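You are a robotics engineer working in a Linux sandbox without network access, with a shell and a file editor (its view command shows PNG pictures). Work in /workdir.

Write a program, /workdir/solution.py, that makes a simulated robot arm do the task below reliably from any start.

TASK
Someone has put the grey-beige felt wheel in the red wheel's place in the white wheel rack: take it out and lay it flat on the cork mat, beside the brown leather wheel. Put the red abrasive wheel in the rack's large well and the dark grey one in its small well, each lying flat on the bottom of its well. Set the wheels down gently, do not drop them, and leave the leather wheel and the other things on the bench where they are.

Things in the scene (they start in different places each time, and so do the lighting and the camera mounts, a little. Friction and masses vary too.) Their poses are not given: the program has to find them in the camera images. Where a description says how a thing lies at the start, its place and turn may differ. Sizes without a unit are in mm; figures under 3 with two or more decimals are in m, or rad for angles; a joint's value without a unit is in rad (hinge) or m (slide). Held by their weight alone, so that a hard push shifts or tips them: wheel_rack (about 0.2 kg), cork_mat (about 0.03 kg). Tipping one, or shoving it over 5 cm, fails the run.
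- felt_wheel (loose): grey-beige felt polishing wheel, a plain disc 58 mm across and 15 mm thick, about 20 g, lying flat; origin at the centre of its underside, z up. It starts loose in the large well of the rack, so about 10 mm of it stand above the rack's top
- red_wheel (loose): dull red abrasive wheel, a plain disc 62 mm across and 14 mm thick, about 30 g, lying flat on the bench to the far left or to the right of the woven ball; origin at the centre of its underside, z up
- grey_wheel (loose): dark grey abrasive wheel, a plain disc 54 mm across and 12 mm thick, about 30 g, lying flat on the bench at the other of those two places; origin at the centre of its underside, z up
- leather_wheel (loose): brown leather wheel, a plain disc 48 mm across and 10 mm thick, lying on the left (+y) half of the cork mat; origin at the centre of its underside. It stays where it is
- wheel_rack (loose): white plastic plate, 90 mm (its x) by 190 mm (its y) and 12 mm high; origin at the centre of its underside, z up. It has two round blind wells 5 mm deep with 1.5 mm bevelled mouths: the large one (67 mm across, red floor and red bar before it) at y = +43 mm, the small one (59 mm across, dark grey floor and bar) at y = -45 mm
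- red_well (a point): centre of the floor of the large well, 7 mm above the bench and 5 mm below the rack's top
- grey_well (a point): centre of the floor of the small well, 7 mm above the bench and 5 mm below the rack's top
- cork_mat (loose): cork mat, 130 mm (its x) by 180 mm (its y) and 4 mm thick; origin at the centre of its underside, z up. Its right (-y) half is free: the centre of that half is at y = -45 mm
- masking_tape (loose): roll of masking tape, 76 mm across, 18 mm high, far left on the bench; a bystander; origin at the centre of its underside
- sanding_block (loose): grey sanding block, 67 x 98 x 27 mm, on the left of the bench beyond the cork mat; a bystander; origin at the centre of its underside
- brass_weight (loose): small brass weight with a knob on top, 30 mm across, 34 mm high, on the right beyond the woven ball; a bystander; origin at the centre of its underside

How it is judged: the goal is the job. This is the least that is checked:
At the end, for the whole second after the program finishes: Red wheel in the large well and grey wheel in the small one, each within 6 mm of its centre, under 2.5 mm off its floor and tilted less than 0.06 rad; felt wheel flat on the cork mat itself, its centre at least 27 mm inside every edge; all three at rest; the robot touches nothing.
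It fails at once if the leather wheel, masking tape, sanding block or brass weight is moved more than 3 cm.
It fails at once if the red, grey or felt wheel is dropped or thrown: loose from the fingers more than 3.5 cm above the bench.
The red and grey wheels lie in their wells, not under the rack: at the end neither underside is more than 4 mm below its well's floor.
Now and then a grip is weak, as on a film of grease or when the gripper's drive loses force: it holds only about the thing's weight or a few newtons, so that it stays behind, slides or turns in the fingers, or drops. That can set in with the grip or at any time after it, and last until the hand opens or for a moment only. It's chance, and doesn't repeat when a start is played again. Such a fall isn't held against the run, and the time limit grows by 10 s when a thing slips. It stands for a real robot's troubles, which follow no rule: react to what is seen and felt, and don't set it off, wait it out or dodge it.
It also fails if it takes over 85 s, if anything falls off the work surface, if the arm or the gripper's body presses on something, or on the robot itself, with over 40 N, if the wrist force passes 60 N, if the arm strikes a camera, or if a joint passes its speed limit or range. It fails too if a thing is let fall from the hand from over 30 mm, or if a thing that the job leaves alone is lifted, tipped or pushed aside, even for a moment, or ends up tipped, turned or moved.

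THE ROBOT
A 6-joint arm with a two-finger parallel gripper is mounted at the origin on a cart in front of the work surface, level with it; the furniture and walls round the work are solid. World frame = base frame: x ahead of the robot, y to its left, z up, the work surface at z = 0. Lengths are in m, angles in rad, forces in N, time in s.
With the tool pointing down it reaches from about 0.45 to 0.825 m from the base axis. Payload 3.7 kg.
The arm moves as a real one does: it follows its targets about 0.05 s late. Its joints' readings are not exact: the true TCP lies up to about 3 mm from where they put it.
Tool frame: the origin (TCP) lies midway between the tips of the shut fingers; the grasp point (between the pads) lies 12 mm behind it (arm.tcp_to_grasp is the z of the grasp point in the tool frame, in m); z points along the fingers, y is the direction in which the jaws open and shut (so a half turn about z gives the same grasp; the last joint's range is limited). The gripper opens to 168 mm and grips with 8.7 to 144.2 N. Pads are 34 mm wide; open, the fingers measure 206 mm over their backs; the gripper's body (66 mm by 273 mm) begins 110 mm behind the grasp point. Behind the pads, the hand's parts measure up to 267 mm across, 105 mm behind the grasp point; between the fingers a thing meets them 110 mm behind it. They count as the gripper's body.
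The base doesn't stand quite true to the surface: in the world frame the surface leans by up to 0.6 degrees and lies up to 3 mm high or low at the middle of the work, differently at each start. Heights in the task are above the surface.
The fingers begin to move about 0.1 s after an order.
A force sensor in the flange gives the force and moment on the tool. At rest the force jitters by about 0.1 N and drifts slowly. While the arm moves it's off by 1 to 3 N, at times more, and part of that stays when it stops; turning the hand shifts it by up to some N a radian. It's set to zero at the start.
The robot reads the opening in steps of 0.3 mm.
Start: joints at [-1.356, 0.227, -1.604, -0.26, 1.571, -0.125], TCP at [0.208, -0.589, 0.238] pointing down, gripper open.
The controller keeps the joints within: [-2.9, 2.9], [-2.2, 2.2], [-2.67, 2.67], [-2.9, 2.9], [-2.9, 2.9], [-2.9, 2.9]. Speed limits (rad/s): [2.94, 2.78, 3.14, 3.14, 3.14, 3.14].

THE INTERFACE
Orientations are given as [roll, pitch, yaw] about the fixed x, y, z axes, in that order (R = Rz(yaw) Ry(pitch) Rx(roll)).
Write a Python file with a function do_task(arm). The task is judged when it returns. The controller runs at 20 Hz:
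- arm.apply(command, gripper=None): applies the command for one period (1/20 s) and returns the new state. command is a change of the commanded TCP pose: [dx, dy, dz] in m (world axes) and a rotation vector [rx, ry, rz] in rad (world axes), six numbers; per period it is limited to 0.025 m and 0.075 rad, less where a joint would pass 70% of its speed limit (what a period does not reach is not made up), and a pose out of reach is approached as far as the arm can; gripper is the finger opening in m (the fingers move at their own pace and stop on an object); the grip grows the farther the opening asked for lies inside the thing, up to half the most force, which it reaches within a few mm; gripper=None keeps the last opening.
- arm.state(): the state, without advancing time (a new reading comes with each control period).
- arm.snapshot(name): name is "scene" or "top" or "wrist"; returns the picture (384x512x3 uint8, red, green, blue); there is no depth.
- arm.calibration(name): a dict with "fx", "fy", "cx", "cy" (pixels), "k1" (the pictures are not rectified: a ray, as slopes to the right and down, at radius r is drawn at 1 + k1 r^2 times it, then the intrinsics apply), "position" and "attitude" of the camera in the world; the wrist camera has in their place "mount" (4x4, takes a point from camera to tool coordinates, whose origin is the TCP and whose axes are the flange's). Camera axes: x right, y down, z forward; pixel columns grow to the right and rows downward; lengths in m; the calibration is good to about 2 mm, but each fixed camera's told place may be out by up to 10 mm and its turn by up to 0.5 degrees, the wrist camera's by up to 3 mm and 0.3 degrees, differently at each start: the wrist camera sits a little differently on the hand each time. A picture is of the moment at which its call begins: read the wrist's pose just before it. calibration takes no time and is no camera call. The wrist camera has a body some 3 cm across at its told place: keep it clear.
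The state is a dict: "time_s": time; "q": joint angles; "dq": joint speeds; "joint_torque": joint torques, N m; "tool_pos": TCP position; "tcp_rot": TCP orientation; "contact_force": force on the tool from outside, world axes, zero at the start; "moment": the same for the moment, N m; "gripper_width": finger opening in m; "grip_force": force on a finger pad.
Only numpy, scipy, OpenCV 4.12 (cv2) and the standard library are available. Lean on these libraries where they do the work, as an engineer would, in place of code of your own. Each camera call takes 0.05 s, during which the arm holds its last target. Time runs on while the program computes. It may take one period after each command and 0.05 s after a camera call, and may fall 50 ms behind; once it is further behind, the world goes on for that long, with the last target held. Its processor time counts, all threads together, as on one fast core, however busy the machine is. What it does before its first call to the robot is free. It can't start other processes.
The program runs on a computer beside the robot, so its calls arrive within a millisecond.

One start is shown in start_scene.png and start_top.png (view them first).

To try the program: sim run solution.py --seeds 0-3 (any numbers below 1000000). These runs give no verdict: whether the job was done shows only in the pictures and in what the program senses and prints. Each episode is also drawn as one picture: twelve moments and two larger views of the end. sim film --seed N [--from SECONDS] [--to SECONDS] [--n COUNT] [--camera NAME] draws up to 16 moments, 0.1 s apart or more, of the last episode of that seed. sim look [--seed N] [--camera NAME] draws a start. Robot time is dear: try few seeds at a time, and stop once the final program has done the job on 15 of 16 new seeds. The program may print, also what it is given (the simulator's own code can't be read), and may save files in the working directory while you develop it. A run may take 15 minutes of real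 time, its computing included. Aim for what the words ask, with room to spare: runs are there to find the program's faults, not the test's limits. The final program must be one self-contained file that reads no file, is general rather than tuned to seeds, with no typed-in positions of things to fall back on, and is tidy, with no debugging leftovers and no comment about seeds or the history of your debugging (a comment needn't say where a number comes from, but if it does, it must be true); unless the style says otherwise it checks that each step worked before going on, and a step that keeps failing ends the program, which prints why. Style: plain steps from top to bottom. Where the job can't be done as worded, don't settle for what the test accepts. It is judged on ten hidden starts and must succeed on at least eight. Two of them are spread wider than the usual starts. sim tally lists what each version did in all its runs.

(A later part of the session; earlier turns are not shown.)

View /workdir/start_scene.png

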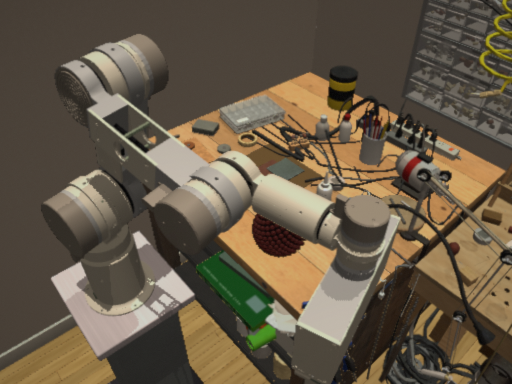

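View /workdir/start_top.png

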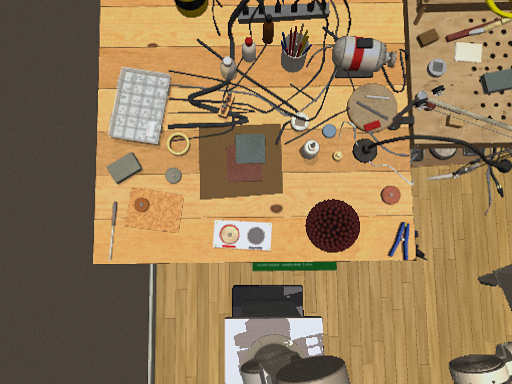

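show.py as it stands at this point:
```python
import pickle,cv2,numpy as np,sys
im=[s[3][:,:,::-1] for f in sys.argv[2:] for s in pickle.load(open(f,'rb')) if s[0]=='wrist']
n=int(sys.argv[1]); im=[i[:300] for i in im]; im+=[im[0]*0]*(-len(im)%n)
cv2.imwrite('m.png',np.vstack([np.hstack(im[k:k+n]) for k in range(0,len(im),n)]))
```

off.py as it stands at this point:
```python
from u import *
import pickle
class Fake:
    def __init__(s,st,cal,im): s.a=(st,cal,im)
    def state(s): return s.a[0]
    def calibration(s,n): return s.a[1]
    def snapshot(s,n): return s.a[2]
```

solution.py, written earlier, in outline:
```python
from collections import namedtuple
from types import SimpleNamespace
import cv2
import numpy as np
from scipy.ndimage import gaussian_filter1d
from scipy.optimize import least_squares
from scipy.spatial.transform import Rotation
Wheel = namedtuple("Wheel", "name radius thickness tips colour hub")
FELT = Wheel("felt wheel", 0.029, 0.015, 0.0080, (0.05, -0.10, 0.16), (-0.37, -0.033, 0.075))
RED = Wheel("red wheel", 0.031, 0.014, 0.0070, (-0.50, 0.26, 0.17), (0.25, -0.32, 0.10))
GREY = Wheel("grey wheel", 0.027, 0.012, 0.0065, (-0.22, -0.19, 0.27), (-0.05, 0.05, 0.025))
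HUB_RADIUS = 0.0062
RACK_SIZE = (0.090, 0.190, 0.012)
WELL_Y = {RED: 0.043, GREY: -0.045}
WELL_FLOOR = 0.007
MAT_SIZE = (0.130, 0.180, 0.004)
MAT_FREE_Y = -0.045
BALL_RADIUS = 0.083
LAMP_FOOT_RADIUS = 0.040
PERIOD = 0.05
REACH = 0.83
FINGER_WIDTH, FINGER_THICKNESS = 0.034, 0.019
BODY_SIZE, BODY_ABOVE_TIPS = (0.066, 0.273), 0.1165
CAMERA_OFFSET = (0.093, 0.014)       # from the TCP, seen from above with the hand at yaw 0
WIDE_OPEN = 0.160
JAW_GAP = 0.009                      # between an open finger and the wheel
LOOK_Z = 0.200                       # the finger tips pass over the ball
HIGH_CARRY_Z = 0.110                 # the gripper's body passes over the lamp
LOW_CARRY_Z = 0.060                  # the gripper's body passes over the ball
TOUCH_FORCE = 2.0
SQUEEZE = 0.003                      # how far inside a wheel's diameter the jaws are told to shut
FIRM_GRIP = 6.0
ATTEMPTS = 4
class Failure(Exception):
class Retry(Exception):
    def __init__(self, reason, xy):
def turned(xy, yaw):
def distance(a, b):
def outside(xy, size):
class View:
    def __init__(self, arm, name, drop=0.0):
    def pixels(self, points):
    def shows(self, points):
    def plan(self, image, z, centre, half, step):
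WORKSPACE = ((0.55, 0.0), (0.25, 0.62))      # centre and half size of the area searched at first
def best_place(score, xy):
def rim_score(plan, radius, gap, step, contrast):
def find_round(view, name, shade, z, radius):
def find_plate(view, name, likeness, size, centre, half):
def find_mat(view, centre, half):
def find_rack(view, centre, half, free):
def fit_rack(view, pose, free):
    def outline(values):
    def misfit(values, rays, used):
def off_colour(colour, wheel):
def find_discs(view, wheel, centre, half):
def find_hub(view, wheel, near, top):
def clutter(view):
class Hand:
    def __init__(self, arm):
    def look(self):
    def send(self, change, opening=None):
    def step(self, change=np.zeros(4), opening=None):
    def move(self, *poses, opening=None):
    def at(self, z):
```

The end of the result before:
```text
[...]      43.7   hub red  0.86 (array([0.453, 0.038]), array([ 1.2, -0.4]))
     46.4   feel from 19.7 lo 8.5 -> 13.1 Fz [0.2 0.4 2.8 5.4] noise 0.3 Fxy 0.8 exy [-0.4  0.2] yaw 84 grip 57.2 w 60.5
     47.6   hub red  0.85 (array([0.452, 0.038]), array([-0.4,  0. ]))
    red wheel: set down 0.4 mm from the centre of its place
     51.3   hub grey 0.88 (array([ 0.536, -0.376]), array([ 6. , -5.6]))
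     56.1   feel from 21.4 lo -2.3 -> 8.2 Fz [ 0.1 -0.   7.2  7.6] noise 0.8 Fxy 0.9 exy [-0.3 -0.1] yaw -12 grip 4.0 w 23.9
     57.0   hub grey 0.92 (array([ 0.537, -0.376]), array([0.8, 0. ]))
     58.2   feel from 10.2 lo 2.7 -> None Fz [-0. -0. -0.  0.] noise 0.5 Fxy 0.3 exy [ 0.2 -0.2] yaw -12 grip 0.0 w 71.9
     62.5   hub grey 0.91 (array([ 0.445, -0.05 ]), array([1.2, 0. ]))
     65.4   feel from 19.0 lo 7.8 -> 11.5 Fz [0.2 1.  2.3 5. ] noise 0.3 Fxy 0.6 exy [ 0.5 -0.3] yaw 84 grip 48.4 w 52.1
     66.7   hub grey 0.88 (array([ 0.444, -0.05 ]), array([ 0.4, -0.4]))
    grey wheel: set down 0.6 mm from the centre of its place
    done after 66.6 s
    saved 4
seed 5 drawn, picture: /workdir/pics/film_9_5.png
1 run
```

```bash
cd /workdir; python3 show.py 4 d/r_4.pk; python3 -c "
import pickle
for f,a,b in (('d/l_4.pk',22,30.5),('d/l_3.pk',27.3,34)):
  print(f)
  for s in pickle.load(open(f,'rb'))[::3]:
    if a<s['time_s']<b: print(round(s['time_s'],2),round(s['gripper_width']*1e3,1),round(s['grip_force'],1),s['contact_force'].round(1),s['tool_pos'].round(4))"
```

View /workdir/m.png

```text
d/l_4.pk
22.04 75.9 0.0 [ 1.5 -7.2  0.3] [0.4505 0.0383 0.015 ]
22.19 75.9 0.0 [ 1.3 -6.7  0.2] [0.4505 0.0381 0.0138]
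22.34 66.2 0.0 [ 0.8 -6.5 -0.2] [0.4503 0.0381 0.0134]
22.49 55.8 21.8 [ 1.1 -6.2  0.1] [0.4503 0.0381 0.0135]
22.64 55.4 21.4 [ 1.1 -6.4  0. ] [0.4505 0.0381 0.0138]
22.79 56.4 8.6 [ 1.  -6.4 -1.9] [0.4482 0.0382 0.0163]
22.94 56.8 8.6 [ 0.2 -6.5 -2.7] [0.4477 0.0383 0.0323]
23.09 56.8 8.6 [ 1.7 -7.2  0.7] [0.4515 0.0379 0.0548]
23.24 56.8 8.6 [ 1.  -6.9  0.9] [0.4521 0.0379 0.0616]
23.39 56.8 8.6 [ 1.1 -7.1  0.6] [0.4496 0.0381 0.058 ]
23.54 56.8 8.6 [ 1.  -7.4 -0.4] [0.4494 0.0381 0.0574]
23.69 56.8 8.6 [  0.3 -10.3  -0.6] [0.4493 0.0439 0.0581]
23.84 56.8 8.6 [ 0.9 -9.3 -1.6] [0.4467 0.07   0.0589]
23.99 56.8 8.6 [ 0.8 -7.5  0.6] [0.4421 0.1132 0.0598]
24.14 56.8 8.6 [ 1.4 -8.5 -0.9] [0.4364 0.1591 0.0597]
24.29 56.8 8.6 [ 0.6 -5.8  0.6] [0.431  0.204  0.0596]
24.44 56.8 8.6 [ 1.4 -6.1 -2.5] [0.4257 0.2487 0.0596]
24.59 56.8 8.6 [ 0.2 -6.9  0.1] [0.4204 0.2929 0.0593]
24.74 56.8 8.6 [ 1.3 -4.6 -1.3] [0.4156 0.3287 0.057 ]
24.89 56.8 8.6 [ 0.4 -5.2 -0.1] [0.4132 0.3431 0.0535]
25.04 56.8 8.6 [ 0.5 -6.9 -0.2] [0.414  0.343  0.0533]
25.24 56.8 8.6 [ 0.8 -7.3 -0.7] [0.4152 0.3425 0.0543]
25.39 56.8 8.6 [ 0.1 -6.5  1.5] [0.417  0.3436 0.0541]
25.54 56.8 8.6 [ 0.1 -6.5  0.9] [0.4166 0.3438 0.041 ]
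25.69 56.8 8.6 [ 1.2 -6.  -1.6] [0.4134 0.3422 0.0227]
25.84 56.8 8.6 [ 0.7 -6.9 -0.3] [0.413  0.3425 0.0195]
25.99 56.8 8.6 [ 0.9 -7.  -0.2] [0.4141 0.3436 0.0223]
26.14 56.8 8.6 [ 0.9 -6.9 -0.3] [0.4143 0.3439 0.0226]
26.29 56.8 8.6 [ 0.6 -6.8 -0.7] [0.4136 0.3437 0.0217]
26.44 56.8 8.6 [ 1.1 -6.6 -0.6] [0.4129 0.3433 0.0202]
26.59 56.8 8.6 [ 0.9 -6.5 -0. ] [0.4125 0.343  0.0189]
26.74 56.8 8.6 [ 0.7 -6.8  0.2] [0.4131 0.3434 0.0182]
26.89 56.8 8.6 [ 0.  -6.2  0.4] [0.4136 0.3437 0.0178]
27.04 56.8 8.6 [ 0.5 -6.7 -0.2] [0.4139 0.3439 0.0176]
27.19 56.8 8.6 [ 0.8 -6.4 -0. ] [0.4141 0.344  0.0174]
27.34 56.8 8.6 [ 0.4 -6.6  0.2] [0.4134 0.3436 0.0165]
27.49 56.8 8.6 [ 0.5 -6.6  0.2] [0.4132 0.3435 0.0158]
27.64 56.8 8.6 [ 0.2 -6.6  0.1] [0.413  0.3434 0.0149]
27.79 56.8 8.6 [ 0.3 -6.6 -0.1] [0.4129 0.3433 0.014 ]
27.94 56.8 8.6 [ 0.4 -6.9  0.5] [0.4133 0.3436 0.0135]
28.09 56.8 8.6 [ 0.3 -6.7  1. ] [0.4137 0.3438 0.0132]
28.24 56.8 8.6 [ 0.1 -7.   0.9] [0.4141 0.3439 0.013 ]
28.39 56.8 8.6 [ 1.1 -6.2  0.8] [0.4141 0.3438 0.0126]
28.54 56.8 8.6 [ 0.8 -6.5  1.3] [0.4133 0.3434 0.0117]
28.69 56.8 8.6 [ 0.2 -6.3  1.3] [0.4132 0.3433 0.0109]
28.84 57.1 8.6 [ 1.1 -7.2  1.4] [0.413  0.3432 0.01  ]
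28.99 57.1 8.6 [-0.1 -6.9  0.3] [0.4129 0.3431 0.0091]
29.14 57.1 8.6 [ 0.4 -7.2  0.7] [0.4136 0.3436 0.0087]
29.29 57.1 8.6 [ 0.5 -6.6  0.9] [0.4137 0.3439 0.0084]
29.44 57.1 8.6 [-0.  -6.9  0.7] [0.414  0.3441 0.0082]
29.59 57.1 8.6 [ 0.6 -7.1  1.4] [0.4138 0.344  0.0078]
29.74 57.1 8.6 [-0.2 -7.1  1.3] [0.4131 0.3436 0.0069]
29.89 57.5 9.1 [ 0.3 -7.3  9.3] [0.4133 0.3437 0.0067]
30.04 66.2 4.1 [ 2.7 -7.7  9.1] [0.4134 0.3437 0.0067]
30.19 69.9 4.3 [ 2.8 -7.7  9.3] [0.4134 0.3437 0.0067]
30.34 69.9 1.0 [ 1.4 -6.3  2.3] [0.413  0.3436 0.0068]
30.49 69.9 0.0 [ 0.5 -7.2 -2. ] [0.4107 0.3421 0.012 ]
d/l_3.pk
27.36 76.6 0.0 [-5.8 -2.   0.2] [0.5782 0.4087 0.0128]
27.51 60.8 39.0 [-5.5 -1.7  0.5] [0.5782 0.4087 0.0128]
27.66 60.1 55.6 [-5.9 -2.1 -0.1] [0.5782 0.4087 0.0128]
27.81 60.1 55.7 [-5.8 -1.5 -1.3] [0.5771 0.4081 0.0155]
27.96 60.1 55.7 [-6.  -2.9 -2.5] [0.577  0.408  0.0329]
28.11 60.1 55.7 [-6.7 -0.8  2.2] [0.5795 0.4094 0.0577]
28.26 60.1 55.7 [-5.3 -0.7  0.8] [0.5794 0.4094 0.0652]
28.41 60.1 55.7 [-6.  -1.5 -0.1] [0.5782 0.4087 0.0624]
28.56 60.1 55.7 [-5.3 -0.6  0.8] [0.5778 0.4084 0.0615]
28.71 60.1 55.7 [-4.3 -0.1 -1.2] [0.5728 0.4029 0.0596]
28.86 60.1 55.7 [-5.3  0.1 -0.8] [0.556  0.382  0.0589]
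29.01 60.1 55.7 [-6.  -2.4 -0.7] [0.5303 0.3482 0.0606]
29.16 60.1 55.7 [-5.5 -1.8 -0.8] [0.5032 0.3123 0.062 ]
29.31 60.1 55.7 [-5.4 -1.1  0.3] [0.4755 0.2767 0.0618]
29.46 60.1 55.7 [-5.8 -0.   1.9] [0.4482 0.2415 0.0617]
29.61 60.1 55.7 [-7.9 -2.6  1. ] [0.4265 0.2123 0.0614]
29.76 60.1 55.7 [-6.9 -3.3  0.4] [0.417  0.1988 0.0597]
29.91 60.1 55.7 [-5.4 -2.1 -0.5] [0.4155 0.1978 0.0573]
30.11 61.8 3.8 [-6.1 -1.2 -0.1] [0.4148 0.1983 0.0563]
30.26 61.8 3.7 [-5.6 -1.5  2. ] [0.4171 0.1989 0.0566]
30.41 61.8 3.7 [-5.4 -0.9  1.3] [0.4182 0.1992 0.0444]
30.56 61.8 3.7 [-5.6 -1.8 -1.4] [0.415  0.1983 0.0255]
30.71 61.8 3.7 [-6.  -1.4 -0.8] [0.415  0.198  0.0219]
30.86 61.8 3.7 [-5.4 -2.1  0.3] [0.4173 0.1984 0.0254]
31.01 61.8 3.7 [-5.5 -1.7 -0.4] [0.4176 0.1984 0.0257]
31.16 61.8 3.7 [-5.3 -1.5 -0.3] [0.4164 0.198  0.0244]
31.31 61.8 3.7 [-6.  -1.2  0.4] [0.4158 0.1978 0.0229]
31.46 61.8 3.7 [-5.8 -1.5 -0.4] [0.4152 0.1979 0.0215]
31.61 61.8 3.7 [-5.9 -1.9  0.3] [0.4162 0.1985 0.0211]
31.76 61.8 3.7 [-5.8 -1.7  0.1] [0.4166 0.1986 0.0207]
31.91 61.8 3.7 [-6.  -1.3 -0.1] [0.4169 0.1987 0.0205]
32.06 61.8 3.7 [-5.9 -1.5  0.6] [0.4169 0.1987 0.0201]
32.21 61.8 3.7 [-5.6 -1.1  0.7] [0.4161 0.1985 0.0192]
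32.36 61.8 3.7 [-6.2 -1.2  0.1] [0.4161 0.1983 0.0185]
32.51 61.8 3.7 [-6.3 -1.3 -0.1] [0.416  0.1981 0.0177]
32.66 61.8 3.7 [-6.1 -1.4  0.5] [0.4159 0.1981 0.0169]
32.81 61.8 3.7 [-5.6 -1.7 -0.2] [0.4162 0.1982 0.0163]
32.96 61.8 3.7 [-6.1 -1.5  0.4] [0.4168 0.1983 0.0159]
33.11 61.8 3.7 [-5.6 -1.4  0.3] [0.4171 0.1984 0.0156]
33.26 61.8 3.7 [-5.5 -1.8  1. ] [0.4171 0.1986 0.0154]
33.41 61.8 4.9 [-5.5 -1.8  4.7] [0.4163 0.1985 0.0146]
33.56 61.8 4.2 [-5.2 -1.5  6.5] [0.4164 0.1986 0.0145]
33.71 72.9 3.4 [-7.1 -1.6  6.8] [0.4164 0.1986 0.0145]
33.86 73.9 3.5 [-7.  -1.7  7.2] [0.4164 0.1986 0.0145]
```

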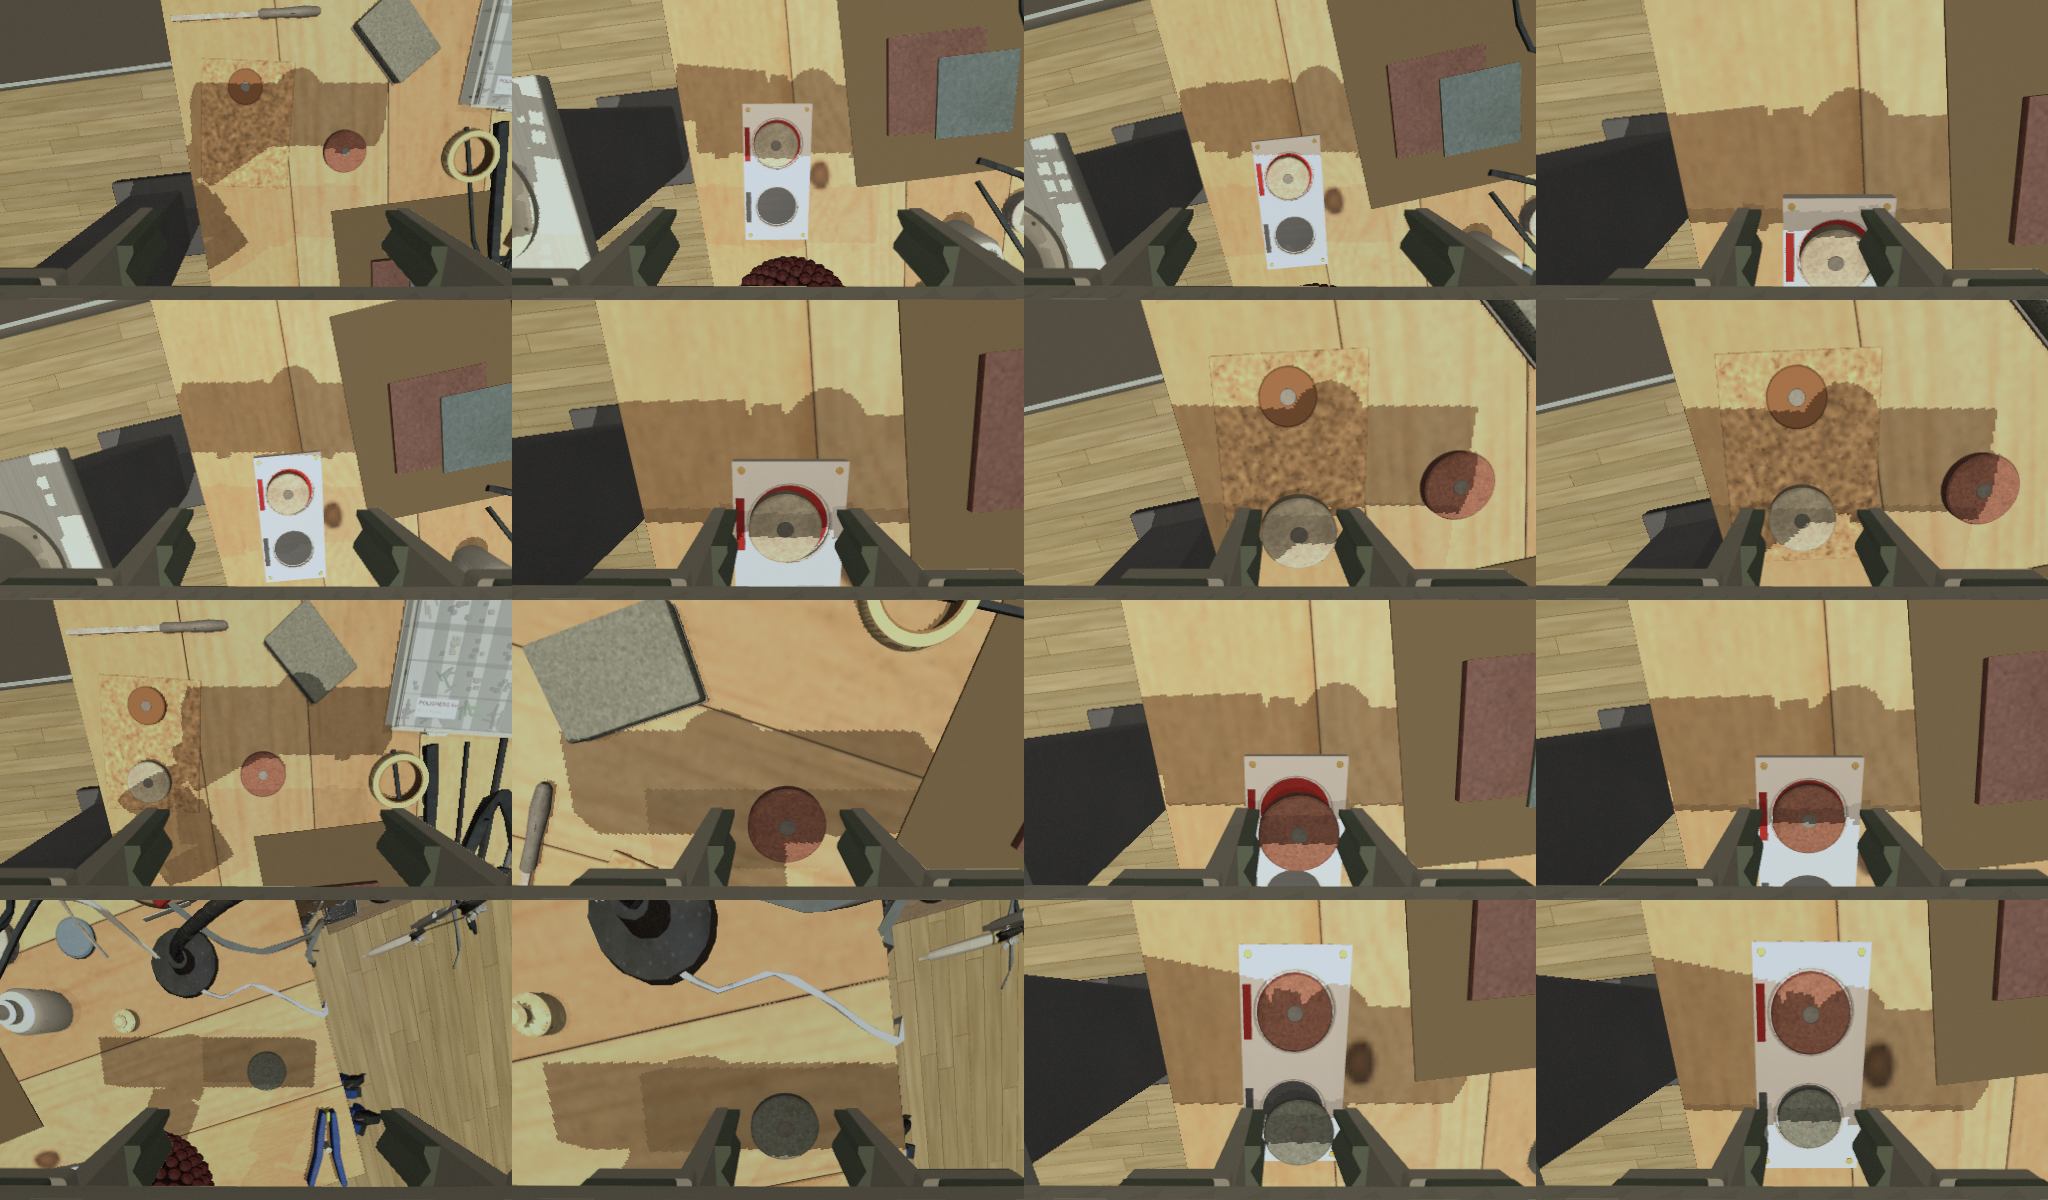

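```bash
cd /workdir; cat > t11.py <<'E'
from off import *
from solution import *
import sys,glob
def V(s): return View(Fake(*s[1:]),s[0])
step=.0006
g=np.hypot(*(np.indices((37,37))-18))*step
Tm=np.clip((HUB_RADIUS-g)/.0016+.5,0,1).astype(np.float32)
for f in sorted(glob.glob('d/r_[1-9]*.pk'))+sorted(glob.glob('d/p2_*.pk')):
  sh=[s for s in pickle.load(open(f,'rb')) if s[0]=='wrist']
  for i,s in enumerate(sh):
    v=V(s); o=''
    for w in (FELT,RED,GREY):
        z=.018 if v.tcp[2]>.1 or v.opening>.065 else v.tcp[2]+.006
        plan,xy=v.plan(v.colour,z,v.tcp,.07,step); plan=cv2.GaussianBlur(plan,(0,0),1.2)
        wt=np.float32([float(sys.argv[1]),1,1])**2*np.float32(w.hub); wt/=wt@np.float32(w.hub)
        sc=cv2.matchTemplate(plan@wt,Tm,cv2.TM_CCOEFF_NORMED); xy=xy[18:-18,18:-18]
        ok=cv2.blur(off_colour(plan,w),(41,41))[18:-18,18:-18]<.45
        sc=sc*ok; a,p=best_place(sc,xy); r=np.linalg.norm(xy-p,axis=2); sc[r<.012]=0; b,_=best_place(sc,xy)
        P=plan[18:-18,18:-18]; d=np.median(P[r<.004],0)-np.median(P[(r>.009)&(r<.013)],0)
        o+=' | %s %.2f/%.2f amp %.2f d%3.0f'%(w.name[:3],a,b,d@wt,1000*distance(p,v.tcp))
    print(f[2:-3],i,'z%3.0f'%(v.tcp[2]*1e3),o)
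E
python3 t11.py 0.1
```

```text
r_1 0 z239  | fel 0.58/0.52 amp 0.36 d 71 | red -0.00/0.00 amp -0.06 d 84 | gre 0.08/0.00 amp -0.18 d 59
r_1 1 z200  | fel 0.97/0.46 amp 0.99 d 38 | red 0.00/0.00 amp 0.04 d 84 | gre 0.74/0.53 amp 0.18 d 37
r_1 2 z205  | fel 0.97/0.53 amp 1.00 d  5 | red -0.00/0.00 amp -0.23 d 84 | gre 0.59/0.40 amp 0.12 d  6
r_1 3 z 27  | fel 0.95/0.55 amp 1.24 d  4 | red -0.00/0.00 amp -0.09 d 84 | gre 0.59/0.47 amp 0.15 d  3
r_1 4 z 58  | fel 0.96/0.43 amp 1.24 d  2 | red -0.00/0.00 amp -0.01 d 84 | gre 0.75/0.54 amp 13.32 d 63
r_1 5 z 47  | fel 0.94/0.52 amp 1.13 d  3 | red -0.00/0.00 amp 0.04 d 84 | gre 0.45/0.42 amp 0.14 d  4
r_1 6 z206  | fel 0.60/0.59 amp 0.24 d 72 | red 0.97/0.02 amp 1.06 d 10 | gre 0.00/0.00 amp 0.10 d 84
r_1 7 z 21  | fel 0.59/0.50 amp 0.22 d 68 | red 0.97/0.23 amp 1.05 d  1 | gre 0.18/0.15 amp 0.05 d 63
r_1 8 z 57  | fel 0.53/0.48 amp 1.23 d 38 | red 0.97/0.35 amp 1.05 d  2 | gre 0.53/0.46 amp 1.37 d 64
r_1 9 z 47  | fel 0.50/0.49 amp 1.18 d 79 | red 0.96/0.33 amp 1.06 d  4 | gre 0.64/0.51 amp 17.41 d 41
r_1 10 z203  | fel 0.60/0.60 amp 0.13 d 37 | red 0.00/0.00 amp 0.01 d 84 | gre 0.96/0.00 amp 0.94 d  5
r_1 11 z 15  | fel 0.56/0.52 amp 0.14 d 64 | red 0.00/0.00 amp 0.02 d 84 | gre 0.95/0.31 amp 0.95 d  2
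r_1 12 z 60  | fel 0.55/0.55 amp 0.77 d 31 | red 0.00/0.00 amp 0.00 d 84 | gre 0.93/0.48 amp 0.93 d  2
r_1 13 z 47  | fel 0.49/0.49 amp 0.07 d 72 | red 0.00/0.00 amp 0.53 d 84 | gre 0.93/0.45 amp 0.99 d  3
r_2 0 z239  | fel 0.55/0.54 amp 0.19 d 67 | red -0.00/0.00 amp 0.03 d 84 | gre 0.00/0.00 amp -0.12 d 84
r_2 1 z200  | fel 0.97/0.56 amp 0.86 d 46 | red -0.00/0.00 amp -0.71 d 84 | gre 0.79/0.49 amp 0.21 d 47
r_2 2 z204  | fel 0.98/0.46 amp 0.89 d  2 | red -0.00/0.00 amp -0.00 d 84 | gre 0.72/0.40 amp 0.12 d  3
r_2 3 z 26  | fel 0.96/0.52 amp 0.92 d  2 | red -0.00/0.00 amp -0.24 d 84 | gre 0.72/0.61 amp 16.36 d 46
r_2 4 z 57  | fel 0.97/0.49 amp 1.08 d  3 | red -0.00/0.00 amp 0.00 d 84 | gre 0.65/0.46 amp 0.19 d  3
r_2 5 z 47  | fel 0.98/0.56 amp 0.89 d  3 | red 0.00/0.00 amp 0.01 d 84 | gre 0.79/0.36 amp 0.15 d  4
r_2 6 z205  | fel 0.61/0.61 amp 0.21 d 54 | red 0.96/-0.00 amp 1.04 d  6 | gre 0.00/0.00 amp 0.01 d 84
r_2 7 z 22  | fel 0.65/0.62 amp 0.23 d 50 | red 0.97/0.07 amp 1.01 d  1 | gre 0.36/0.28 amp 0.15 d 78
r_2 8 z 56  | fel 0.58/0.52 amp 0.21 d 60 | red 0.97/0.35 amp 1.01 d  3 | gre 0.45/0.39 amp 1.19 d 59
r_2 9 z 46  | fel 0.50/0.46 amp 0.02 d 59 | red 0.97/0.34 amp 1.02 d  3 | gre 0.62/0.41 amp 16.78 d 40
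r_2 10 z203  | fel 0.62/0.59 amp 0.11 d 66 | red 0.00/0.00 amp 0.04 d 84 | gre 0.95/-0.00 amp 1.04 d  8
r_2 11 z 16  | fel 0.53/0.53 amp 2.28 d 47 | red -0.00/0.00 amp -0.17 d 84 | gre 0.96/0.47 amp 1.08 d  2
r_2 12 z 59  | fel 0.56/0.55 amp 0.66 d 35 | red -0.00/0.00 amp 0.00 d 84 | gre 0.96/0.51 amp 1.02 d  3
r_2 13 z 46  | fel 0.53/0.47 amp 0.39 d 37 | red 0.00/0.00 amp -0.07 d 84 | gre 0.97/0.51 amp 0.98 d  4
r_3 0 z239  | fel 0.60/0.58 amp 0.18 d 76 | red -0.00/0.00 amp -0.01 d 84 | gre 0.00/0.00 amp 0.04 d 84
r_3 1 z200  | fel 0.97/0.46 amp 1.09 d 42 | red -0.00/0.00 amp -0.65 d 84 | gre 0.53/0.52 amp 0.12 d 43
r_3 2 z206  | fel 0.96/0.46 amp 1.21 d  1 | red -0.00/0.00 amp -0.75 d 84 | gre 0.45/0.42 amp 0.13 d  8
r_3 3 z 26  | fel 0.96/0.44 amp 1.21 d  2 | red -0.00/0.00 amp -0.06 d 84 | gre 0.54/0.41 amp 19.21 d 38
r_3 4 z 58  | fel 0.97/0.55 amp 1.17 d  0 | red 0.00/0.00 amp 0.01 d 84 | gre 0.47/0.44 amp 0.17 d 27
r_3 5 z 47  | fel 0.97/0.37 amp 1.23 d  1 | red 0.00/0.00 amp 0.12 d 84 | gre 0.41/0.22 amp 0.03 d  2
r_3 6 z205  | fel 0.60/0.59 amp 0.28 d 82 | red 0.96/0.19 amp 1.07 d  5 | gre -0.00/0.00 amp 0.05 d 84
r_3 7 z 22  | fel 0.65/0.58 amp 0.25 d 54 | red 0.96/0.13 amp 1.06 d  1 | gre 0.29/0.18 amp 0.09 d 73
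r_3 8 z 56  | fel 0.49/0.48 amp 1.45 d 38 | red 0.97/0.34 amp 1.04 d  1 | gre 0.44/0.41 amp 0.09 d 49
r_3 9 z 46  | fel 0.40/0.39 amp 0.64 d 45 | red 0.95/0.34 amp 1.05 d  5 | gre 0.47/0.40 amp 0.11 d 51
r_3 10 z202  | fel 0.49/0.40 amp 0.19 d 10 | red -0.00/0.00 amp 0.01 d 84 | gre 0.90/0.00 amp 1.01 d  8
r_3 11 z 13  | fel 0.59/0.41 amp 0.16 d 71 | red -0.00/0.00 amp -0.04 d 84 | gre 0.94/0.32 amp 1.07 d  2
r_3 12 z 59  | fel 0.53/0.51 amp 0.84 d 33 | red 0.00/0.00 amp 0.01 d 84 | gre 0.94/0.47 amp 1.07 d  0
r_3 13 z 45  | fel 0.56/0.45 amp 0.20 d 38 | red 0.00/0.00 amp 0.01 d 84 | gre 0.91/0.44 amp 1.06 d  3
r_4 0 z239  | fel 0.53/0.52 amp 0.30 d 49 | red 0.00/0.00 amp -0.09 d 84 | gre -0.00/0.00 amp 0.52 d 84
r_4 1 z201  | fel 0.98/0.47 amp 1.03 d 43 | red -0.00/0.00 amp -0.04 d 84 | gre 0.55/0.46 amp 0.22 d 52
r_4 2 z200  | fel 0.88/0.50 amp 0.42 d  1 | red -0.00/0.00 amp -0.09 d 84 | gre 0.86/0.41 amp 1.06 d  1
r_4 3 z 23  | fel 0.97/0.76 amp 0.69 d 38 | red -0.00/0.00 amp -0.02 d 84 | gre 0.67/0.44 amp 0.26 d 38
r_4 4 z198  | fel 0.95/0.49 amp 0.61 d 40 | red 0.00/0.00 amp 0.05 d 84 | gre 0.66/0.41 amp 0.51 d 40
r_4 5 z 23  | fel 0.97/0.44 amp 1.09 d  1 | red -0.00/0.00 amp -0.01 d 84 | gre 0.54/0.45 amp 2.62 d 69
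r_4 6 z 54  | fel 0.97/0.47 amp 1.11 d  2 | red 0.00/0.00 amp 0.00 d 84 | gre 0.33/0.32 amp 0.50 d 61
r_4 7 z 43  | fel 0.96/0.40 amp 1.12 d  4 | red 0.00/0.00 amp 0.10 d 84 | gre 0.31/0.17 amp 0.47 d 76
r_4 8 z201  | fel 0.67/0.66 amp 0.40 d 45 | red 0.97/0.22 amp 1.00 d  4 | gre 0.00/0.00 amp 0.10 d 84
r_4 9 z 19  | fel 0.58/0.55 amp 0.17 d 79 | red 0.98/0.02 amp 1.05 d  3 | gre 0.35/0.32 amp 2.00 d 75
r_4 10 z 54  | fel 0.53/0.47 amp 1.05 d 47 | red 0.97/0.35 amp 1.03 d  2 | gre 0.40/0.37 amp -0.04 d 45
r_4 11 z 43  | fel 0.51/0.40 amp 2.12 d 39 | red 0.96/0.32 amp 1.03 d  2 | gre 0.60/0.57 amp 0.75 d 59
r_4 12 z200  | fel 0.68/0.55 amp 0.31 d 46 | red -0.00/0.00 amp -0.03 d 84 | gre 0.96/0.23 amp 1.15 d  9
r_4 13 z 11  | fel 0.59/0.50 amp 0.04 d  5 | red -0.00/0.00 amp -0.23 d 84 | gre 0.98/0.37 amp 1.06 d  5
r_4 14 z 55  | fel 0.64/0.57 amp 0.97 d 29 | red -0.00/0.00 amp -0.00 d 84 | gre 0.97/0.47 amp 1.01 d  1
r_4 15 z 43  | fel 0.58/0.57 amp 0.10 d  5 | red 0.00/0.00 amp -0.08 d 84 | gre 0.97/0.49 amp 1.02 d  2
p2_0 0 z271  | fel 0.61/0.60 amp 0.17 d 60 | red -0.00/0.00 amp -1.56 d 84 | gre 0.00/0.00 amp -0.39 d 84
p2_0 1 z271  | fel 0.65/0.61 amp 0.14 d 44 | red 0.68/0.54 amp 0.60 d 62 | gre -0.00/0.00 amp 0.15 d 84
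p2_0 2 z241  | fel 0.65/0.58 amp 0.13 d 53 | red -0.00/0.00 amp -0.01 d 84 | gre -0.00/0.00 amp 0.04 d 84
p2_0 3 z121  | fel 0.48/0.47 amp 0.02 d 37 | red 0.00/0.00 amp -0.00 d 84 | gre 0.53/0.46 amp 0.12 d 21
p2_0 4 z 57  | fel 0.79/0.52 amp 0.88 d 13 | red -0.00/0.00 amp -0.13 d 84 | gre 0.45/0.44 amp 0.11 d 80
p2_0 5 z112  | fel 0.60/0.54 amp 0.15 d 62 | red -0.00/0.00 amp -0.01 d 84 | gre 0.97/0.05 amp 0.95 d 10
p2_0 6 z 38  | fel 0.57/0.55 amp 0.17 d 57 | red -0.00/0.00 amp -0.01 d 84 | gre 0.97/0.15 amp 0.92 d  4
p2_1 0 z271  | fel 0.51/0.38 amp 0.28 d 71 | red 0.00/0.00 amp 1.76 d 84 | gre 0.42/0.16 amp 0.44 d 62
p2_1 1 z271  | fel 0.69/0.62 amp 0.20 d 31 | red 0.00/0.00 amp 0.08 d 84 | gre -0.00/0.00 amp -0.48 d 84
p2_1 2 z241  | fel 0.59/0.58 amp 0.40 d 33 | red 0.12/0.05 amp -0.03 d 76 | gre 0.00/0.00 amp 0.22 d 84
p2_1 3 z121  | fel 0.48/0.48 amp 0.21 d 77 | red -0.00/0.00 amp -0.27 d 84 | gre 0.55/0.46 amp 0.38 d 53
p2_1 4 z 52  | fel 0.62/0.59 amp 0.28 d 58 | red -0.00/0.00 amp 0.00 d 84 | gre 0.56/0.42 amp 0.15 d 39
p2_1 5 z111  | fel 0.67/0.67 amp 0.24 d 38 | red 0.97/0.19 amp 1.02 d  5 | gre 0.00/0.00 amp 0.07 d 84
p2_1 6 z 34  | fel 0.68/0.63 amp 0.20 d 37 | red 0.98/0.18 amp 1.05 d  4 | gre 0.13/0.13 amp -0.17 d 79
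p2_1 7 z  6  | fel 0.65/0.55 amp 0.30 d 29 | red 0.98/0.11 amp 1.05 d  6 | gre 0.35/0.32 amp 0.04 d 55
p2_1 8 z 52  | fel 0.69/0.41 amp 0.17 d 33 | red 0.97/0.21 amp 1.05 d  3 | gre 0.38/0.36 amp 0.10 d 62
p2_1 9 z 53  | fel 0.49/0.48 amp 1.01 d 67 | red 0.97/0.41 amp 1.04 d  3 | gre 0.42/0.40 amp 0.06 d 58
p2_1 10 z 42  | fel 0.47/0.44 amp 1.24 d 42 | red 0.97/0.15 amp 1.04 d  3 | gre 0.45/0.37 amp 0.08 d 69
p2_2 0 z271  | fel 0.68/0.63 amp 0.21 d 47 | red 0.00/0.00 amp 1.91 d 84 | gre -0.00/0.00 amp -1.06 d 84
p2_2 1 z271  | fel 0.62/0.59 amp 0.22 d 41 | red -0.00/0.00 amp -0.22 d 84 | gre 0.49/0.00 amp 0.53 d 70
p2_2 2 z241  | fel 0.59/0.54 amp 0.21 d 60 | red 0.00/0.00 amp 0.51 d 84 | gre 0.00/0.00 amp 0.30 d 84
p2_2 3 z121  | fel 0.60/0.59 amp 0.43 d 38 | red 0.00/0.00 amp -0.64 d 84 | gre 0.47/0.45 amp 0.16 d 48
p2_2 4 z 55  | fel 0.70/0.69 amp 0.24 d 57 | red -0.00/0.00 amp 0.00 d 84 | gre 0.54/0.44 amp 1.77 d 14
p2_2 5 z112  | fel 0.63/0.63 amp 0.20 d 46 | red 0.97/0.13 amp 1.03 d  5 | gre -0.00/0.00 amp 0.02 d 84
p2_2 6 z 38  | fel 0.65/0.62 amp 0.24 d 50 | red 0.97/0.13 amp 1.02 d  2 | gre 0.00/0.00 amp -0.12 d 84
p2_2 7 z 17  | fel 0.60/0.56 amp 0.22 d 52 | red 0.97/0.15 amp 1.02 d 10 | gre 0.37/0.28 amp 0.15 d 74
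p2_2 8 z 55  | fel 0.56/0.54 amp 0.18 d 60 | red 0.96/-0.00 amp 1.01 d 16 | gre 0.34/0.33 amp 0.15 d 61
p2_2 9 z 56  | fel 0.59/0.51 amp 0.12 d 66 | red 0.30/0.27 amp 0.01 d 75 | gre 0.45/0.43 amp 0.53 d 60
p2_2 10 z 44  | fel 0.50/0.48 amp 0.08 d 67 | red -0.00/0.00 amp -0.01 d 84 | gre 0.53/0.51 amp 0.14 d 40
```

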